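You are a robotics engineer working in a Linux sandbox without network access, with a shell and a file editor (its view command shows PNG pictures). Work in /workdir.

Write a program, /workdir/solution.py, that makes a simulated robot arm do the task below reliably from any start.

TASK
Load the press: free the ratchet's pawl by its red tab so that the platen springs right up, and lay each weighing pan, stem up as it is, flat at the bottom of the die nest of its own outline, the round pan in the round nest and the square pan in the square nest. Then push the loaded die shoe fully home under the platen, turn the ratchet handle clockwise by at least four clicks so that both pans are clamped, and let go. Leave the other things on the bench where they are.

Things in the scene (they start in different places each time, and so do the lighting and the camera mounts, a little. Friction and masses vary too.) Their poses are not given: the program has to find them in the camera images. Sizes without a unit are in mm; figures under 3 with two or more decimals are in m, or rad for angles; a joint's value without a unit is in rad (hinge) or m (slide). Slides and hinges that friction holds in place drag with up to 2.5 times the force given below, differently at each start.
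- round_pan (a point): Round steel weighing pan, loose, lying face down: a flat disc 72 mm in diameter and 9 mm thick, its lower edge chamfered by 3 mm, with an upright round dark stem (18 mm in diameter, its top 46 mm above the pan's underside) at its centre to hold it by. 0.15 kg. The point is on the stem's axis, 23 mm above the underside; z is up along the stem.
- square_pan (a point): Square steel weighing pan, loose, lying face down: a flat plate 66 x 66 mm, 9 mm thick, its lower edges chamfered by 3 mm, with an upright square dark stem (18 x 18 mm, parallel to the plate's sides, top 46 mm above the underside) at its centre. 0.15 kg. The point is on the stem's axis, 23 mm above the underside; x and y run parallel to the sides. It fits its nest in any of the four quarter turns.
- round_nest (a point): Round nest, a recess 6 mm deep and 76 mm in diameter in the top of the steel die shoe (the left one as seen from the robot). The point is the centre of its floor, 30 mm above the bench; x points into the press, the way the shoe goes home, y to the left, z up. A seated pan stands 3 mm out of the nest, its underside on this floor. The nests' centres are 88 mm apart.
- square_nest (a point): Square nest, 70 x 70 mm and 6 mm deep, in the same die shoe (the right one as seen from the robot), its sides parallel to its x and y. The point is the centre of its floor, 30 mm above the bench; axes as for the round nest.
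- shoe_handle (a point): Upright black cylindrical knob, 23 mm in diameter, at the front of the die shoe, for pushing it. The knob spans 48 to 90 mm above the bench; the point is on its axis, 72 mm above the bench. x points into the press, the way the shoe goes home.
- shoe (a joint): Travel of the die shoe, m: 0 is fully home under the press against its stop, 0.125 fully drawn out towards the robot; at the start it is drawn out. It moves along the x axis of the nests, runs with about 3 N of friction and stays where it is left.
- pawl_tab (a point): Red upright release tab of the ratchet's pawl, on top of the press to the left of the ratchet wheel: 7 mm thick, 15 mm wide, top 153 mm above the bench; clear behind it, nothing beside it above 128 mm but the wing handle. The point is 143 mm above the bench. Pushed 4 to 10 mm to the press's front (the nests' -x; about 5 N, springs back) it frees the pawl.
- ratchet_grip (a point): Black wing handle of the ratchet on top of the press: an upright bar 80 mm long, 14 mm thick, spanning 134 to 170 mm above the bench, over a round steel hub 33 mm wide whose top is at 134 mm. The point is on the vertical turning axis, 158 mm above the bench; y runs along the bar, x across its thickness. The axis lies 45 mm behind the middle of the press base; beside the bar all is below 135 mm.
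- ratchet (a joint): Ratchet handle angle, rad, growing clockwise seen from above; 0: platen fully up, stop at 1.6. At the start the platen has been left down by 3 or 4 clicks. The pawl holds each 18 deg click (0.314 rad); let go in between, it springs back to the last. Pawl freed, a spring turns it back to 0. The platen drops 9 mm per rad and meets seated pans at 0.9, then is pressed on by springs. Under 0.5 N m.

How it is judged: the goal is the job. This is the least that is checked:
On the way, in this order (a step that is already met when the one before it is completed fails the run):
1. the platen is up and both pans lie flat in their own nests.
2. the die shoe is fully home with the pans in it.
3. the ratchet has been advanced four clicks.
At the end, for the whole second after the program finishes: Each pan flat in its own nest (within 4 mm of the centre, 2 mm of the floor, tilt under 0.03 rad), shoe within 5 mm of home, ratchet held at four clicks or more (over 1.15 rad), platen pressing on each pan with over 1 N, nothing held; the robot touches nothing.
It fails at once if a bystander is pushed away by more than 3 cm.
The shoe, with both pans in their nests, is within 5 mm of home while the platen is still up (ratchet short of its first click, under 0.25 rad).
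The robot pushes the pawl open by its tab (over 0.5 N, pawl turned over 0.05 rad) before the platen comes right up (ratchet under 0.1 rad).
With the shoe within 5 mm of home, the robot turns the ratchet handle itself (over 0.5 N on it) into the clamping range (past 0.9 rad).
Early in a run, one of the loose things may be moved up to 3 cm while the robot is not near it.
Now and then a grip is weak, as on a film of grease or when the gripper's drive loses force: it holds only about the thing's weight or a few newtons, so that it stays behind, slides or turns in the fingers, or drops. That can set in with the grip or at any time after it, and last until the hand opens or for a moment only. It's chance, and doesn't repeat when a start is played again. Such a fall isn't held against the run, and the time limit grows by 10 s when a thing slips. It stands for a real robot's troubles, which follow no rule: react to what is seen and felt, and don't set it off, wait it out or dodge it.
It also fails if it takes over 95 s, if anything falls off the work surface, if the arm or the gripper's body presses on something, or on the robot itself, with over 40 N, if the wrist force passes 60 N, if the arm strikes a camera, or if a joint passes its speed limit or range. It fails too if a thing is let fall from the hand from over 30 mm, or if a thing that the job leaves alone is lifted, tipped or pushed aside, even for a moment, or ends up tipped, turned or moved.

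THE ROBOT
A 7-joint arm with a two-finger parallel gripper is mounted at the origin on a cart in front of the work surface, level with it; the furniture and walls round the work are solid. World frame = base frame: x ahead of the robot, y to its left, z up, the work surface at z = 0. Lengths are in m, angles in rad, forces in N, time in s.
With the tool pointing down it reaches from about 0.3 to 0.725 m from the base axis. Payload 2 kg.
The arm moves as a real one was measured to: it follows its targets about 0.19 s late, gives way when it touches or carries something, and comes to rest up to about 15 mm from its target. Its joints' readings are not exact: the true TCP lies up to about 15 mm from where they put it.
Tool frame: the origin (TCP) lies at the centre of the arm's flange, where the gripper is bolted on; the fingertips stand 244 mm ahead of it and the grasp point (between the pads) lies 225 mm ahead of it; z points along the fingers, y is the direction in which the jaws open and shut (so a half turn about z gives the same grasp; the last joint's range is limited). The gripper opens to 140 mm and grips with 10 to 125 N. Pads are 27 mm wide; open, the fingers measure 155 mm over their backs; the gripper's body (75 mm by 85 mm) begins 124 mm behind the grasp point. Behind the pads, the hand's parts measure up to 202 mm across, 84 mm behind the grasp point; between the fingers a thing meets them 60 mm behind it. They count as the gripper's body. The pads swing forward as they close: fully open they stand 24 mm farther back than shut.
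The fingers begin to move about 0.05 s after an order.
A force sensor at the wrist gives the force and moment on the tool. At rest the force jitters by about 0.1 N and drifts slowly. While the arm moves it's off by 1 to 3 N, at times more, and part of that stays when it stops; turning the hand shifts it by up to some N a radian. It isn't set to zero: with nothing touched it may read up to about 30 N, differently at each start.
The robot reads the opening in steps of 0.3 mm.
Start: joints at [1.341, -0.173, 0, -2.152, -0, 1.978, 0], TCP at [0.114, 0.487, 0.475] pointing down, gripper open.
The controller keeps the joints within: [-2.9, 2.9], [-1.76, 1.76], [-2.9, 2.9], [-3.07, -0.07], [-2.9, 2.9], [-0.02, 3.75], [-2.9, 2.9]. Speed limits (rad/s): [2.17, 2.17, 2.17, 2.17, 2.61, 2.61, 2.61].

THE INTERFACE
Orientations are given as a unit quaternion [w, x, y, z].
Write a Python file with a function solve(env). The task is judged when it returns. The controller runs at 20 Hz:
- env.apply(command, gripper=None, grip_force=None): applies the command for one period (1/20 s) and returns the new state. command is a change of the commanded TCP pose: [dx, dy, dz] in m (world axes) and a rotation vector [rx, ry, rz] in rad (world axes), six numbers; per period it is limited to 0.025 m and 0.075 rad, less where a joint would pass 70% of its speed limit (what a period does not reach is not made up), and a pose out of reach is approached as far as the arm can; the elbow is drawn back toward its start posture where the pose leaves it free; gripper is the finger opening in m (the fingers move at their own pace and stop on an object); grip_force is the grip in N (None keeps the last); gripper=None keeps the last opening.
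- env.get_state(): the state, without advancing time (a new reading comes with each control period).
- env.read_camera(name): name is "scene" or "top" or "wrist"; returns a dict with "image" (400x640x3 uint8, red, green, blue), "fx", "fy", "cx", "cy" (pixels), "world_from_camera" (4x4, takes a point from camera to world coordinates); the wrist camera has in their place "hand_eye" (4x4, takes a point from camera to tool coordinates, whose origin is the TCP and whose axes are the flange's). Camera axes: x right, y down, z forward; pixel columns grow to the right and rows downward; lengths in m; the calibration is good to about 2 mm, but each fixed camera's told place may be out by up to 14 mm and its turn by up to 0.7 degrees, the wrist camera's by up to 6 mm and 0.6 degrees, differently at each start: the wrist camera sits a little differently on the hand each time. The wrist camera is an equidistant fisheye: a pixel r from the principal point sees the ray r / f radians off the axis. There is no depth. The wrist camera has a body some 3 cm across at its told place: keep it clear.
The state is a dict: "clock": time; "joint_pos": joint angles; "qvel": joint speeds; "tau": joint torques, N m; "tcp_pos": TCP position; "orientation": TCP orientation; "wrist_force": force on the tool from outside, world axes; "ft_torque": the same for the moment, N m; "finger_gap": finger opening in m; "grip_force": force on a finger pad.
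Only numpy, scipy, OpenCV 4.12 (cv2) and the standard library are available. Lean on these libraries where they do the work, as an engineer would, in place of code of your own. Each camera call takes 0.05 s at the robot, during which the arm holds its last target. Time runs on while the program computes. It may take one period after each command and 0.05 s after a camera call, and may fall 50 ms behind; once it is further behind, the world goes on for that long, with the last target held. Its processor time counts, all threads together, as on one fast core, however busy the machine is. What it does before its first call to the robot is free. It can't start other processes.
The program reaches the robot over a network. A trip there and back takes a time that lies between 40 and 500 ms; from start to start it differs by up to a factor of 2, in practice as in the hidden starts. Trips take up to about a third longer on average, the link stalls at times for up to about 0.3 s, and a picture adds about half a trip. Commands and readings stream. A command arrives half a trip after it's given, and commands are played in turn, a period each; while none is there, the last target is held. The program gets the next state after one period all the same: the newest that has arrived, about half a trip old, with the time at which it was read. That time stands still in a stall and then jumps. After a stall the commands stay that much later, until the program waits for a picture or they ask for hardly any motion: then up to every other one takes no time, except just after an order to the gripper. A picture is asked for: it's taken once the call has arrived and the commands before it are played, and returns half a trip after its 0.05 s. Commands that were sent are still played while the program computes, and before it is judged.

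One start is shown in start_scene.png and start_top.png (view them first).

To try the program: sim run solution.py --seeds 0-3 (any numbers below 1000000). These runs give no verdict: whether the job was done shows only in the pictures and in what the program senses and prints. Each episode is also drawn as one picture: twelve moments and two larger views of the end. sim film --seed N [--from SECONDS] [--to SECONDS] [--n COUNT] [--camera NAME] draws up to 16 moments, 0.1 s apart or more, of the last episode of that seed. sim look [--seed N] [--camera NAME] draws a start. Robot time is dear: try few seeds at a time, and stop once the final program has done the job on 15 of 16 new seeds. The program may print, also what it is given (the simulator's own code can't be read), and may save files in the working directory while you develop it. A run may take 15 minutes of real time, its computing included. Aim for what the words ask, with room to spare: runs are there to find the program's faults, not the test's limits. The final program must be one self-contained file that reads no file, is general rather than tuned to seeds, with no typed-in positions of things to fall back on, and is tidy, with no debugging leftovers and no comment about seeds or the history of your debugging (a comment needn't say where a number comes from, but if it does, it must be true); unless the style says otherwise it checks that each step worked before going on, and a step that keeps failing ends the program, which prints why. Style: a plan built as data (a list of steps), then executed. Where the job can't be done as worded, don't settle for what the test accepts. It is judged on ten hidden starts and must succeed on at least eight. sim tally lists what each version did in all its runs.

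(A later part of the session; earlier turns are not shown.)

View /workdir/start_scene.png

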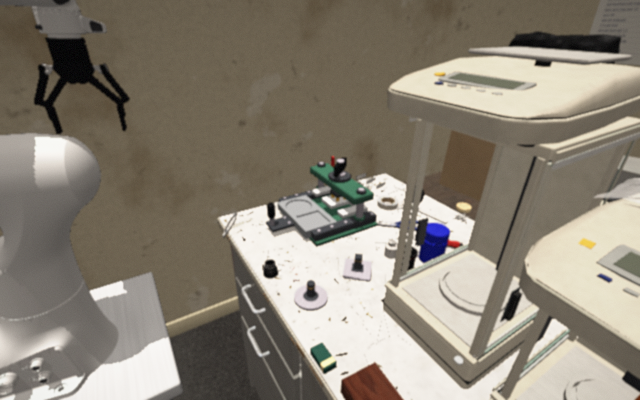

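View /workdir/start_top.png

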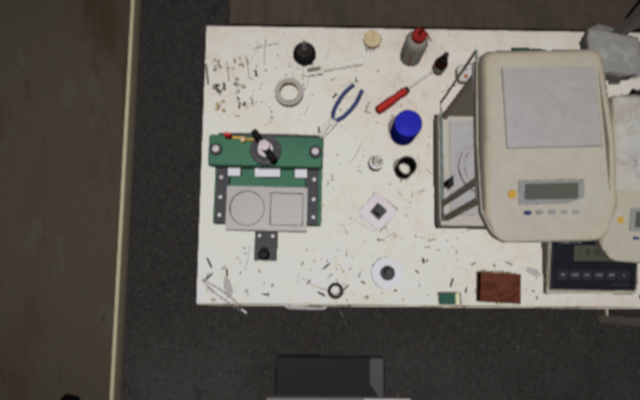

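```bash
cd /workdir; cat > an.py <<'E'
import pickle,cv2,numpy as np
from scipy.spatial.transform import Rotation as Ro
np.set_printoptions(precision=1,suppress=True,linewidth=200)
DH=[(0,.333,0),(0,0,-np.pi/2),(0,.316,np.pi/2),(.0825,0,np.pi/2),(-.0825,.384,-np.pi/2),(0,0,np.pi/2),(.088,.107,np.pi/2)]
def fk(q):
    T=np.eye(4);ax=[];o=[]
    for (a,d,al),t in zip(DH,q):
        c,s,ca,sa=np.cos(t),np.sin(t),np.cos(al),np.sin(al)
        T=T@np.array([[c,-s,0,a],[s*ca,c*ca,-sa,-d*sa],[s*sa,c*sa,ca,d*ca],[0,0,0,1]]);ax.append(T[:3,2]);o.append(T[:3,3])
    ax=np.array(ax);return T,np.vstack([np.cross(ax,T[:3,3]-np.array(o)).T,ax.T])
if __name__=='__main__':
  f,sh,l=pickle.load(open('d/p1_1.pkl','rb'))
  for p,Q,s in l[:310:2]:
    T,J=fk(s['joint_pos']); R=Ro.from_quat(np.roll(s['orientation'],-1))
    e=np.r_[p-s['tcp_pos'],(Ro.from_quat(Q)*R.inv()).as_rotvec()]
    print('%.2f'%s['clock'],(T[:3,3]-s['tcp_pos'])*1e3,np.linalg.pinv(J)@e*1e3,(s['qvel']*1e3).astype(int),s['wrist_force'])
  f2,sh2,l=pickle.load(open('d/p1_2.pkl','rb'))
  z=lambda I:cv2.resize(I[0:300,150:530],None,fx=2.6,fy=2.6,interpolation=cv2.INTER_CUBIC)
  cv2.imwrite('m.png',np.vstack([np.hstack([z(s[k][0]['image']) for k in (4,5)]) for s in (sh,sh2)])[...,::-1])
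E
python3 an.py; python3 -c "import matplotlib"
```

View /workdir/m.png

```text
0.27 [ 0.  0. -0.] [-0.4 -0.6 -0.4 -0.7 -0.1  0.   0.6] [ 0  1  0  0  0  0 -1] [  2.  -13.3  -6.1]
0.37 [ 0.  0. -0.] [-3.9 -5.8 -3.3 -6.1 -0.6  0.3  5. ] [-1  0 -1 -1  0 -1  0] [  2.2 -13.2  -6.5]
0.47 [ 0.  0. -0.] [-10.4 -16.1  -8.6 -17.   -1.8   0.8  13.8] [ -2   0 -15   1   0   0   2] [  1.8 -12.9  -6.1]
0.57 [-0.  0. -0.] [-18.5 -31.1 -14.9 -32.7  -3.6   1.5  26.9] [-34  -1 -38  -1   0  -1   1] [  2.1 -12.6  -5.3]
0.67 [-0.  0. -0.] [-27.4 -50.  -21.4 -52.1  -6.    2.4  42.8] [-72  -6 -63 -19  -1   2  34] [  1.1 -12.5  -6.9]
0.77 [-0.  0. -0.] [-35.5 -69.  -27.1 -70.4  -9.4   3.3  56.6] [-116  -53  -92  -74    0    0   88] [  1.8 -11.8  -6.8]
0.87 [-0. -0. -0.] [-43.4 -84.  -31.9 -83.7 -14.2   3.6  68.5] [-157 -117 -120 -132   -2    0  129] [  1.2 -12.4  -7. ]
0.97 [-0. -0. -0.] [-51.4 -93.4 -36.  -91.4 -20.4   3.1  78.9] [-200 -168 -142 -175    0    0  158] [  2.5 -12.4  -6.6]
1.07 [-0.  0. -0.] [-59.5 -97.3 -39.5 -93.7 -27.    1.6  87.5] [-243 -204 -162 -199  -28    0  190] [ -0.  -13.2  -6. ]
1.17 [-0.  0. -0.] [-67.2 -96.2 -42.8 -90.9 -31.5  -0.7  93.7] [-282 -221 -180 -206  -59    0  217] [ -0.3 -13.9  -8. ]
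1.27 [-0.  0. -0.] [-72.1 -88.1 -43.9 -81.1 -34.3  -3.5  95.5] [-325 -216 -194 -197  -79    0  235] [  1.9 -11.9  -4.9]
1.37 [-0.  0. -0.] [-80.2 -81.4 -48.3 -72.6 -37.2  -6.3 100.1] [-358 -198 -206 -174  -86   -2  243] [  2.6 -12.3  -4.4]
1.47 [-0.  0. -0.] [-84.7 -68.8 -50.2 -58.6 -38.5  -8.8 100.8] [-388 -161 -212 -138  -90    0  245] [  1.9 -11.9  -7.7]
1.57 [-0.  0. -0.] [-87.2 -53.5 -51.4 -42.6 -38.7 -10.8 100.2] [-413 -116 -215  -95  -88    0  241] [  0.7 -12.5  -6.8]
1.67 [-0.  0. -0.] [-88.7 -36.9 -52.3 -25.9 -38.2 -12.  101.3] [-396  -65 -197  -43  -71    0  205] [ -0.9 -11.8  -6.3]
1.76 [-0.  0. -0.] [-92.2 -21.5 -56.3 -10.7 -37.5 -12.7 101.9] [-399  -20 -188    2  -70    0  240] [ -0.7 -13.8  -6.2]
1.87 [-0.  0. -0.] [-87.   -1.8 -55.    9.4 -33.4 -12.7  95.1] [-411   -4 -192    2  -59   -1  229] [  0.3 -12.7  -2. ]
1.97 [-0.  0. -0.] [-81.3  20.6 -53.4  32.  -29.  -12.3  90.2] [-414    3 -189    8  -42    0  213] [  0.5 -11.4  -5.7]
2.07 [-0.  0. -0.] [-73.1  44.2 -49.9  53.3 -24.  -11.6  85.1] [-398   33 -174   70  -22    0  198] [  0.  -13.3  -6.4]
2.17 [-0.  0. -0.] [-61.1  62.3 -43.2  67.  -18.4 -10.9  77.9] [-370  111 -143  145   -1   -2  186] [  2.5 -11.7  -6.6]
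2.27 [-0.  0. -0.] [-53.5  72.4 -39.9  74.4 -13.3 -10.8  73.2] [-340  169 -117  190    0    1  178] [  1.7 -13.7  -4.9]
2.37 [-0.  0. -0.] [-43.4  74.2 -34.3  75.2  -6.9 -11.3  65.7] [-307  210  -86  212    0   -1  164] [  1.  -13.1  -5.3]
2.47 [ 0.  0. -0.] [-33.6  69.3 -28.   71.   -0.7 -12.2  57.2] [-275  224  -55  215    0    2  146] [  0.2 -14.4  -6.2]
2.57 [ 0.  0. -0.] [-24.1  59.6 -21.2  62.7   4.8 -13.2  48. ] [-242  212  -23  201    0    0  123] [  0.3 -13.   -7.2]
2.67 [ 0.  0. -0.] [-15.   46.5 -13.7  50.9   9.  -14.1  38.4] [-204  186    0  174    1    2   97] [  0.  -13.3  -4.6]
2.77 [ 0.  0. -0.] [ -6.4  31.7  -5.9  37.1  11.4 -14.6  29.4] [-147  141    0  134    0    0   63] [ -0.7 -13.3  -5.4]
2.87 [ 0. -0. -0.] [ -0.5  20.2  -0.2  26.3  12.8 -14.8  23.9] [-99  94  14  84   0  -1  29] [  0.1 -12.8  -6.2]
2.97 [ 0. -0. -0.] [  2.2  13.3   2.3  20.1  14.1 -14.9  21.1] [-96  49  68  41   4   0  14] [ -0.7 -13.4  -6. ]
3.07 [ 0. -0. -0.] [  2.5  10.5   2.2  17.6  14.8 -14.9  18.4] [-89  16  97  13  14   0  12] [ -0.7 -13.2  -5.9]
3.17 [ 0. -0. -0.] [  1.8  10.    1.   16.9  15.2 -14.8  16. ] [-90   5 102   3  14   0   5] [ -0.6 -12.9  -6. ]
3.26 [ 0. -0. -0.] [  1.3  10.2   0.2  16.9  15.4 -14.7  14.6] [-92  -1  94   1  15   0   0] [ -0.2 -12.8  -6.1]
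3.37 [ 0. -0. -0.] [  1.2  10.6  -0.2  16.8  15.6 -14.6  13.1] [-92   2  88  -1  14   0   0] [ -0.7 -12.9  -5.9]
3.62 [ 0. -0. -0.] [  1.4  15.9  -1.2  20.   17.1 -12.8   8.5] [-70   4  63   0   9   0   0] [ -0.2 -12.7  -6.3]
3.71 [ 0. -0. -0.] [ 0.5 52.5 -7.3 44.1 25.  -0.5 -2.9] [-37   5  33   3   8   0   0] [ -0.3 -12.7  -6.4]
3.81 [ 0. -0. -0.] [ -1.  109.3 -16.4  81.4  36.2  19.  -20.8] [-56  67  36  51  31   0   0] [ -1.2 -12.8  -6.1]
3.91 [ 0. -0. -0.] [ -2.5 154.3 -22.6 110.8  44.6  36.5 -38.6] [-74 237  20 185  72  13   0] [ -2.8 -13.1  -5.7]
4.01 [ 0. -0. -0.] [ -3.7 157.9 -20.7 114.9  45.8  35.9 -45.7] [-94 424   9 311 104 116 -84] [ -2.  -12.3  -6.6]
4.11 [ 0. -0. -0.] [ -3.6 115.1 -12.   89.3  38.1  19.3 -36.6] [-115  521   19  372  110  116 -119] [  0.1 -12.8  -5.8]
4.22 [ 0. -0. -0.] [ -2.3  61.3  -4.2  54.6  29.1   6.  -25. ] [-112  446   47  319   67   47  -78] [  0.5 -13.7  -6.1]
4.31 [-0. -0. -0.] [ -1.4  28.1  -1.1  32.   24.6   3.  -19.8] [-90 274  66 200  31  -2 -30] [  1.4 -13.1  -7. ]
4.41 [-0. -0. -0.] [ -1.2   9.1  -0.2  18.   22.5   2.6 -18. ] [-75 109  73  91  10   0  -3] [ -0.4 -12.8  -6. ]
4.51 [-0. -0. -0.] [ -1.5   3.8  -0.4  12.2  21.9   2.6 -17.8] [-66   8  72  30   2   2   0] [ -0.2 -13.   -6.3]
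4.61 [-0. -0. -0.] [ -1.7   3.7  -0.6   9.7  21.6   2.6 -17.6] [-64   2  66  25  -1   1  -2] [ -0.3 -13.1  -5.7]
4.71 [-0. -0. -0.] [ -1.7   3.7  -0.5   8.   21.4   2.6 -17.4] [-62   0  64   9   0   3   0] [ -0.4 -13.6  -6. ]
4.93 [ 0. -0. -0.] [ -1.4   4.5  -0.3   2.9  21.    8.1 -16.9] [-48   1  50   1   0   0   0] [ -0.7 -13.   -5.9]
5.03 [ 0. -0. -0.] [ -1.   11.1   0.2 -31.9  21.9  49.4 -15.9] [-27   0  26   1   0   1   0] [ -0.5 -13.1  -5.9]
5.13 [-0. -0. -0.] [ -0.5  21.    0.8 -87.6  23.2 115.6 -14.3] [-38  24  42 -21   7  46  -1] [ -0.1 -12.9  -4.7]
5.23 [ 0. -0. -0.] [  -0.2   30.4    1.3 -128.8   23.9  162.7  -13.5] [ -44   73   54 -222   17  356   -1] [  0.2 -11.5  -4.4]
5.33 [ 0. -0. -0.] [  -0.6   35.7    1.6 -119.6   24.6  153.6  -14.7] [ -44  168   58 -416   26  603    0] [ -1.3 -13.7  -4.4]
5.43 [ 0. -0. -0.] [ -1.6  25.7   1.6 -69.8  24.4  95.2 -16.8] [ -45  252   63 -424   22  615    0] [  0.1 -13.3  -7.9]
5.53 [-0. -0. -0.] [ -2.7   5.3   1.6 -29.9  23.8  44.  -18. ] [ -44  230   56 -255    4  372    0] [  0.1 -13.   -7.3]
5.63 [-0. -0. -0.] [ -3.3 -11.4   1.6 -13.9  23.4  21.  -18.2] [-47 110  49 -64   0 108   2] [ -0.3 -12.2  -7.9]
5.73 [-0. -0. -0.] [ -3.2 -16.3   1.8 -12.1  22.8  17.2 -17.9] [-47  -9  41   3   2   1   0] [ -0.8 -12.8  -6.5]
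5.83 [-0. -0. -0.] [ -2.8 -15.2   2.  -12.1  22.3  16.  -17.5] [-46 -13  41  -1   1   6   0] [ -0.4 -13.2  -5.8]
5.93 [-0. -0. -0.] [ -2.5 -14.3   2.2 -12.1  21.8  15.8 -17.2] [-42 -10  41   0   0   0  -2] [ -0.5 -13.1  -6.1]
6.03 [-0. -0. -0.] [ -2.3 -13.8   2.2 -12.1  21.2  15.8 -16.8] [-42  -3  42   0  -1   0   1] [ -0.8 -13.3  -5.7]
6.26 [-0. -0. -0.] [ -2.2 -16.8   2.   -9.8  19.8  10.5 -15.8] [-32   0  32   1  -2   0  -1] [ -0.9 -12.8  -6. ]
6.36 [-0. -0. -0.] [ -1.6 -39.    1.7   7.1  16.7 -28.6 -14.1] [-16  -2  14   0   0  -1   0] [ -0.8 -12.8  -6.6]
6.46 [-0. -0. -0.] [ -0.7 -72.8   1.2  34.3  12.  -91.8 -11.6] [-24 -44  25  21   0  -1   0] [ -1.  -13.1  -7.8]
6.56 [ 0. -0. -0.] [   0.   -96.5    0.7   57.9    7.9 -149.3   -9.1] [ -25 -141   27  158    1 -233    0] [ -0.5 -12.   -7.8]
6.66 [ 0. -0. -0.] [   0.3  -89.2    0.6   61.2    6.2 -147.5   -7.7] [ -28 -247   30  318    2 -540    2] [ -1.  -14.1  -7.9]
6.76 [ 0. -0. -0.] [  0.2 -55.1   0.6  39.7   6.8 -95.7  -7.3] [ -25 -288   32  354   -2 -580    0] [  0.3 -13.3  -5.1]
6.86 [ 0. -0. -0.] [  0.1 -23.3   0.4  14.6   7.1 -47.5  -7.1] [ -28 -245   32  228   -1 -360    0] [  0.2 -11.4  -4.5]
6.96 [ 0.  0. -0.] [  0.1  -3.6   0.2   2.4   7.2 -25.2  -6.9] [ -27 -127   31   46    0 -108    0] [ -1.8 -12.2  -3.6]
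7.07 [ 0.  0. -0.] [  0.1   2.7   0.1   1.5   7.1 -20.7  -6.8] [-29   7  29  -2   0  -3  -1] [ -0.1 -13.4  -5.5]
7.16 [ 0.  0. -0.] [  0.    1.6   0.    1.5   7.1 -20.1  -6.8] [-26  15  27   1  -2  -1  -1] [ -0.6 -12.7  -6.4]
7.25 [ 0.  0. -0.] [ -0.1   0.3  -0.    1.5   7.1 -20.1  -6.8] [-27  10  29   0   0   4   0] [ -0.7 -13.3  -6.2]
7.36 [ 0.  0. -0.] [ -0.1  -0.5  -0.    1.5   7.1 -20.   -6.8] [-26   3  26   0  -1   0  -1] [ -0.9 -13.4  -5.9]
7.59 [ 0.  0. -0.] [ -0.6   4.4  -0.5   7.7   7.5 -21.1  -8. ] [-17   0  20   0   2   0   0] [ -0.7 -13.3  -6. ]
7.70 [ 0.  0. -0.] [ -4.4  43.2  -4.3  55.   11.1 -29.6 -17.3] [-9  0 10  0  0  0  0] [ -0.5 -13.4  -5.9]
7.80 [ 0. -0. -0.] [-11.  112.1 -10.6 139.5  17.4 -45.  -33.9] [-22  44   5  46   0  -1   0] [ -1.8 -13.4  -5.2]
7.89 [ 0.  0. -0.] [-18.2 189.3 -16.8 234.9  25.5 -65.6 -52.6] [-55 202   1 269   1 -10 -45] [ -2.  -13.   -6.8]
7.99 [ 0. -0. -0.] [-24.2 245.7 -18.5 306.   34.2 -85.5 -63.5] [-106  464    0  649    1 -138 -104] [ -2.8 -12.6  -4.5]
8.09 [ 0. -0. -0.] [-27.3 262.  -14.1 330.9  40.6 -97.9 -63.2] [-146  715    0  998   16 -260 -137] [ -2.1 -12.7  -5.9]
8.20 [ 0. -0. -0.] [-25.3 224.1  -5.1 290.9  38.2 -96.7 -49.8] [-152  863    0 1199   55 -344 -146] [ -0.4 -10.9  -6.8]
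8.30 [ 0. -0. -0.] [-18.3 152.1   2.3 204.3  30.6 -79.8 -32.9] [-127  826   -1 1116   50 -323 -114] [ -0.7 -11.4  -4. ]
8.39 [ 0. -0. -0.] [-11.8  89.5   6.1 128.2  24.8 -62.7 -22. ] [ -79  630    0  804   31 -215  -67] [  1.1 -13.3  -5.1]
8.49 [ 0. -0. -0.] [ -7.9  43.1   7.8  74.2  21.8 -50.8 -16.6] [ -32  349    6  411    5 -103  -20] [  1.4 -12.7  -7.1]
8.59 [ 0. -0. -0.] [ -7.1  19.8   7.8  47.4  20.8 -43.7 -15.5] [-13 143  23 177   0 -60   0] [ -0.  -12.6  -6.9]
8.69 [ 0. -0. -0.] [ -7.6  12.    7.   35.9  20.  -38.6 -15. ] [ -7  27  23  73  -1 -47   3] [ -0.5 -13.1  -6.8]
8.78 [ 0. -0. -0.] [ -8.   11.5   6.2  31.2  19.3 -34.9 -14.5] [ -9   0  23  49   1 -39   2] [ -0.2 -12.7  -6.3]
8.89 [ 0. -0. -0.] [ -7.9  11.5   5.7  27.3  18.4 -32.1 -14. ] [-20   0  22  25   0 -15   0] [ -0.7 -13.3  -5.9]
9.12 [ 0. -0. -0.] [ -6.9  11.5   5.5  25.9  16.2 -31.1 -14.2] [-18   0  17   0   0   0  -1] [ -0.9 -12.9  -6. ]
9.22 [ 0. -0. -0.] [ -7.9  11.4   7.1  25.8  15.1 -30.9 -25.9] [-11   0   8   0   0   0   2] [ -0.4 -13.1  -6. ]
9.32 [ 0. -0. -0.] [-10.3  11.2  10.1  25.6  13.4 -30.6 -48.9] [-13  -1  17  -3   1   0 -29] [ -0.8 -13.   -5.9]
9.43 [ 0. -0. -0.] [-13.   11.1  13.2  25.5  10.9 -30.3 -75. ] [ -25    0   34    0   -1    0 -137] [ -0.5 -13.   -5.9]
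9.53 [ 0. -0. -0.] [ -15.9   10.9   16.7   25.4    7.9  -30.1 -103.7] [ -39    0   47    2   -1    0 -237] [ -0.8 -13.1  -6.2]
9.62 [ 0. -0. -0.] [ -18.2   10.8   19.8   25.3    4.4  -30.  -130.3] [ -49    0   58    0    0    0 -349] [ -0.5 -13.5  -5.3]
9.72 [ 0. -0. -0.] [ -20.2   10.7   22.6   25.3    0.4  -30.  -155.1] [ -60    0   68    1    0    0 -459] [  0.1 -13.6  -6.2]
9.82 [ 0. -0. -0.] [ -21.7   10.7   25.    25.5   -3.8  -30.2 -177.6] [ -67    1   81   -1    0   -1 -560] [  0.2 -13.1  -5.5]
9.93 [ 0.  0. -0.] [ -22.1   10.8   26.2   25.7   -8.3  -30.7 -192. ] [ -75    0   88    0   -1    0 -661] [  0.2 -13.2  -6.5]
10.03 [ 0.  0. -0.] [ -23.6   10.9   28.5   26.   -12.9  -31.2 -214.5] [ -78    1   95    0    0   -1 -736] [  0.4 -13.6  -6.1]
10.12 [ 0.  0. -0.] [ -24.    11.1   29.6   26.3  -17.1  -31.7 -228.4] [ -82    0  100    1  -17    1 -802] [  0.8 -13.6  -5.3]
10.22 [ 0.  0. -0.] [ -24.7   11.3   30.7   26.4  -19.3  -32.1 -239.2] [ -85   -2  106    1  -38    1 -856] [  0.8 -13.9  -5.6]
10.33 [ 0.  0. -0.] [ -24.4   11.5   30.6   26.5  -19.9  -32.2 -239.2] [ -86    0  108    0  -43    0 -903] [  1.4 -14.3  -6.3]
10.43 [ 0.  0. -0.] [ -25.5   11.7   32.1   26.6  -20.8  -32.4 -250.6] [ -85    0  108    1  -46   -1 -931] [  0.7 -13.8  -5.6]
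10.53 [ 0.  0. -0.] [ -25.3   12.    32.    26.6  -21.   -32.5 -250.7] [ -84    0  106    0  -44    0 -947] [  0.9 -14.5  -6.2]
10.62 [ 0.  0. -0.] [ -24.8   12.2   31.5   26.6  -20.9  -32.6 -247. ] [ -79    2  103    1  -42    0 -948] [  2.6 -14.2  -7.5]
10.72 [ 0.  0. -0.] [ -23.8   12.5   30.5   26.7  -20.7  -32.7 -239.6] [ -75    0   95    0  -39    0 -933] [  1.1 -13.8  -6.6]
10.82 [ 0.  0. -0.] [ -22.5   12.7   28.9   26.7  -20.3  -32.7 -228.6] [ -66    0   86    0  -36   -1 -906] [  0.8 -12.2  -5.7]
10.93 [ 0.  0. -0.] [ -19.9   12.9   26.    26.6  -19.4  -32.7 -207. ] [ -60   -2   76    0  -32    0 -860] [  1.9 -13.2  -5.5]
11.03 [ 0.  0. -0.] [ -17.9   13.1   23.6   26.6  -18.7  -32.7 -189.8] [ -53    0   64    0  -25    0 -804] [  1.4 -13.7  -5.4]
11.12 [ 0.  0. -0.] [ -16.3   13.2   21.6   26.6  -18.2  -32.6 -175.9] [ -44    0   53    2  -21   -3 -740] [  2.1 -13.1  -6.6]
11.22 [ 0.  0. -0.] [ -13.6   13.3   18.4   26.5  -17.2  -32.4 -152.7] [ -32    0   42    0  -16    0 -661] [  1.9 -12.8  -6. ]
11.32 [ 0.  0. -0.] [ -10.7   13.2   14.9   26.5  -16.1  -32.2 -127.2] [ -23    0   28    0   -8   -2 -571] [  2.2 -12.2  -6.2]
11.43 [ 0.  0. -0.] [  -7.6   13.1   11.2   26.4  -14.9  -31.9 -100. ] [ -10    0   11    0   -3    0 -470] [  2.6 -13.1  -6.8]
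11.53 [ 0.  0. -0.] [ -4.5  13.    7.2  26.3 -13.5 -31.7 -71.3] [   0    0   -2    0    1    0 -361] [  2.7 -13.7  -6.5]
11.62 [ 0.  0. -0.] [ -1.4  12.8   3.4  26.1 -12.1 -31.4 -43.1] [  -1    1    0    0    0   -1 -248] [  2.3 -13.3  -6.4]
11.72 [ 0.  0. -0.] [  0.6  12.7   0.9  26.1 -11.2 -31.3 -24.8] [   0    2   -1   -1    0    1 -131] [  2.3 -13.5  -6.2]
11.82 [ 0.  0. -0.] [  1.6  12.6  -0.3  26.  -10.7 -31.2 -16.1] [  1   0   0  -1   0   0 -59] [  2.5 -13.1  -6.4]
11.93 [ 0.  0. -0.] [  2.   12.6  -0.9  26.  -10.5 -31.2 -12.2] [  0   0   1   1   1   0 -25] [  2.5 -13.2  -6.2]
12.03 [ 0.  0. -0.] [  2.2  12.6  -1.1  26.  -10.4 -31.2 -10.4] [  0  -1   2   0   0   0 -13] [  2.7 -13.4  -6.4]
12.12 [ 0.  0. -0.] [  2.3  12.6  -1.2  26.  -10.4 -31.1  -9.4] [-2  0  0 -1  0 -2 -7] [  2.8 -13.3  -6.5]
12.22 [ 0.  0. -0.] [  2.5  12.6  -1.2  26.  -10.3 -31.1  -8.8] [ 0  1 -5 -1  0  0 -7] [  2.8 -13.1  -6.1]
12.47 [ 0.  0. -0.] [  3.5  11.6  -0.6  24.6  -9.1 -30.5  -5.7] [  5   1 -14   0   2   0  -6] [  2.4 -13.1  -5.7]
12.56 [ 0.  0. -0.] [  2.9   4.6  -2.4  13.4  -7.4 -26.2   4.2] [ 6  0 -8  2  0  0  0] [  2.6 -13.   -5.8]
12.66 [ 0.  0. -0.] [  1.4  -9.3  -6.2  -8.8  -4.  -17.6  23.2] [ 19   1 -31   0   0   0  -1] [  2.1 -12.8  -5.5]
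12.77 [ 0.  0. -0.] [ -0.2 -29.8 -11.1 -41.5   1.5  -5.   51.1] [ 21   0 -55   0   1   0   1] [  1.6 -13.1  -5.3]
12.87 [ 0.  0. -0.] [ -1.6 -56.4 -16.1 -83.5   8.   11.4  82.2] [ 13  -2 -73 -18   0   2 133] [  3.1 -12.6  -6. ]
12.96 [ 0.  0. -0.] [  -3.6  -86.3  -20.5 -128.8   14.7   30.7  109.6] [   2  -50  -84 -116    0    0  253] [  3.4 -11.9  -4.9]
13.07 [ 0. -0. -0.] [  -5.5 -110.9  -23.2 -164.9   21.4   51.5  128.7] [  -1 -146 -105 -246    8   -2  365] [  2.8 -12.5  -6.1]
13.17 [-0. -0. -0.] [  -6.9 -129.7  -26.4 -194.1   26.    72.   147. ] [   0 -230 -125 -350   36   44  449] [  2.5 -11.6  -4.9]
13.26 [-0. -0. -0.] [  -7.7 -144.8  -30.6 -218.1   28.6   85.   167.2] [   0 -292 -141 -443   43  128  521] [  3.6 -11.7  -6.8]
13.36 [-0. -0. -0.] [  -7.9 -152.3  -33.4 -229.6   29.2   90.   181.1] [  -2 -339 -157 -515   38  167  589] [  2.9 -12.8  -6. ]
13.46 [-0. -0. -0.] [  -8.3 -156.   -35.4 -234.1   28.7   91.2  192.2] [   0 -370 -169 -558   34  181  646] [  1.9 -14.5  -5.6]
13.56 [-0. -0. -0.] [  -9.1 -156.9  -36.7 -233.1   27.4   90.   200.4] [  -4 -386 -176 -582   23  187  698] [  1.7 -14.1  -4.7]
13.66 [-0. -0. -0.] [ -10.5 -155.6  -37.1 -228.1   25.4   87.3  205.8] [ -32 -394 -161 -591   14  183  733] [  3.4 -13.6  -5.7]
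13.77 [-0. -0. -0.] [ -12.  -148.7  -35.1 -214.    22.4   81.5  202.2] [ -66 -398 -141 -586    2  177  753] [  3.  -13.8  -6.1]
13.86 [-0. -0. -0.] [ -14.2 -147.6  -34.8 -209.1   19.6   78.9  208.5] [ -92 -395 -129 -574    0  167  760] [  2.1 -13.5  -8. ]
13.96 [-0. -0. -0.] [ -16.3 -141.3  -32.5 -196.5   15.6   74.   205.7] [-109 -386 -116 -548    0  153  753] [  0.6 -11.9  -5.2]
14.06 [-0. -0. -0.] [ -18.4 -133.8  -29.6 -182.5   11.1   68.9  199.9] [-125 -369 -102 -520   -1  141  740] [  1.  -14.5  -5.9]
14.16 [-0. -0. -0.] [ -20.5 -125.4  -26.4 -167.7    6.4   63.8  191.2] [-140 -351  -87 -483    0  123  710] [  1.5 -12.7  -4.1]
14.27 [-0. -0. -0.] [ -21.5 -113.2  -21.9 -148.1    1.7   57.6  174. ] [-153 -325  -69 -438    1  107  665] [  0.  -14.5  -5.1]
14.36 [-0. -0. -0.] [ -23.1 -106.1  -19.3 -136.5   -2.2   53.9  165.6] [-157 -299  -58 -398   -1   93  620] [ -0.7 -13.7  -5.5]
14.47 [-0. -0. -0.] [ -22.4  -93.2  -14.8 -117.5   -5.8   48.3  144.5] [-161 -267  -40 -348    0   78  554] [ -0.4 -11.2  -6.7]
14.56 [-0. -0. -0.] [ -22.   -84.6  -11.9 -105.    -8.4   44.7  131. ] [-157 -236  -25 -304   -1   69  492] [ -0.6 -12.3  -6.8]
14.66 [-0.  0. -0.] [-19.8 -73.4  -8.4 -89.6 -10.3  40.5 111.2] [-147 -202  -13 -258    0   58  420] [  0.5 -13.7  -5.8]
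14.76 [-0.  0. -0.] [-16.5 -62.   -5.1 -74.5 -11.3  36.6  90. ] [-133 -168   -1 -207    1   47  344] [  0.4 -13.   -6.3]
14.85 [-0.  0. -0.] [-12.6 -51.7  -2.2 -61.3 -11.6  33.3  70.3] [-106 -134    0 -164   -1   35  267] [ -0.5 -13.1  -4.9]
14.96 [-0.  0. -0.] [ -7.1 -39.7   1.3 -46.3 -11.3  29.6  46.8] [ -72  -94    1 -114   -1   24  173] [ -1.  -14.1  -6.5]
15.06 [-0.  0. -0.] [ -3.7 -32.1   3.3 -37.  -11.1  27.2  33.4] [-39 -56   1 -65   0  15  89] [ -0.4 -13.   -6. ]
15.16 [-0.  0. -0.] [ -2.  -28.    4.2 -32.2 -11.   25.9  27.3] [-13 -28   0 -30   0  10  38] [ -0.7 -13.6  -5.9]
15.26 [-0.  0. -0.] [ -1.5 -26.4   4.3 -30.4 -10.9  25.1  24.6] [-13  -7  12  -7   0   5  20] [ -0.4 -13.2  -6.3]
15.35 [-0.  0. -0.] [ -1.6 -26.2   4.  -30.1 -10.5  24.8  23.1] [-24   0  28  -5  -1   2  10] [ -0.2 -13.3  -6.1]
15.46 [-0.  0. -0.] [ -1.7 -26.2   3.6 -29.9  -9.9  24.6  21.9] [-29   0  32   0   2   0   2] [ -0.3 -13.3  -6. ]
15.53 [-0.  0. -0.] [ -1.7 -26.1   3.4 -29.9  -9.4  24.5  21.4] [-32   0  32   0   0   1   0] [ -0.4 -13.2  -6.3]
15.80 [-0.  0. -0.] [ -1.9 -23.8   2.4 -32.8  -7.7  29.6  19.1] [-27  -1  23   0   0   0   2] [ -0.3 -13.2  -6.5]
15.90 [-0.  0. -0.] [ -5.   -7.9  -2.4 -54.7  -7.   67.3  10.9] [-12   0  12  -6   0  11  -1] [ -0.4 -13.2  -6.4]
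16.00 [-0.  0. -0.] [ -9.7  18.5  -9.8 -85.7  -6.1 121.7  -2.3] [-23  -1   4 -93   0 148   0] [ -0.1 -13.7  -5.2]
16.10 [-0.  0. -0.] [ -12.9   47.3  -15.8 -100.3   -4.5  156.8  -15.9] [ -61   42    0 -258   -1  400   -1] [ -1.3 -13.7  -4.9]
16.20 [-0.  0. -0.] [-12.1  62.4 -16.7 -82.4  -1.8 145.2 -25.6] [ -97  186    0 -348    1  595   -4] [ -1.8 -12.2  -4.5]
16.30 [ 0.  0. -0.] [ -7.8  48.5 -11.5 -43.1   0.7  90.2 -24.2] [-109  313   -2 -306    1  585  -68] [ -0.5 -11.6  -5.9]
16.41 [-0. -0. -0.] [ -3.4  18.6  -5.4 -14.2   2.4  39.3 -17.9] [ -76  293    0 -135   -1  320  -55] [ -0.3 -13.3  -8.4]
16.50 [-0. -0. -0.] [ -1.3  -2.2  -2.5  -7.6   2.9  20.7 -14.5] [-34 166   0  -6   1 101 -24] [ -1.  -13.7  -8.1]
16.60 [-0. -0. -0.] [ -0.6 -11.1  -1.5  -7.6   3.   15.1 -13.3] [-5 17  0 -2  2 14 -3] [ -0.4 -13.1  -7. ]
Traceback (most recent call last):
  File "<string>", line 1, in <module>
    import matplotlib
ModuleNotFoundError: No module named 'matplotlib'
```

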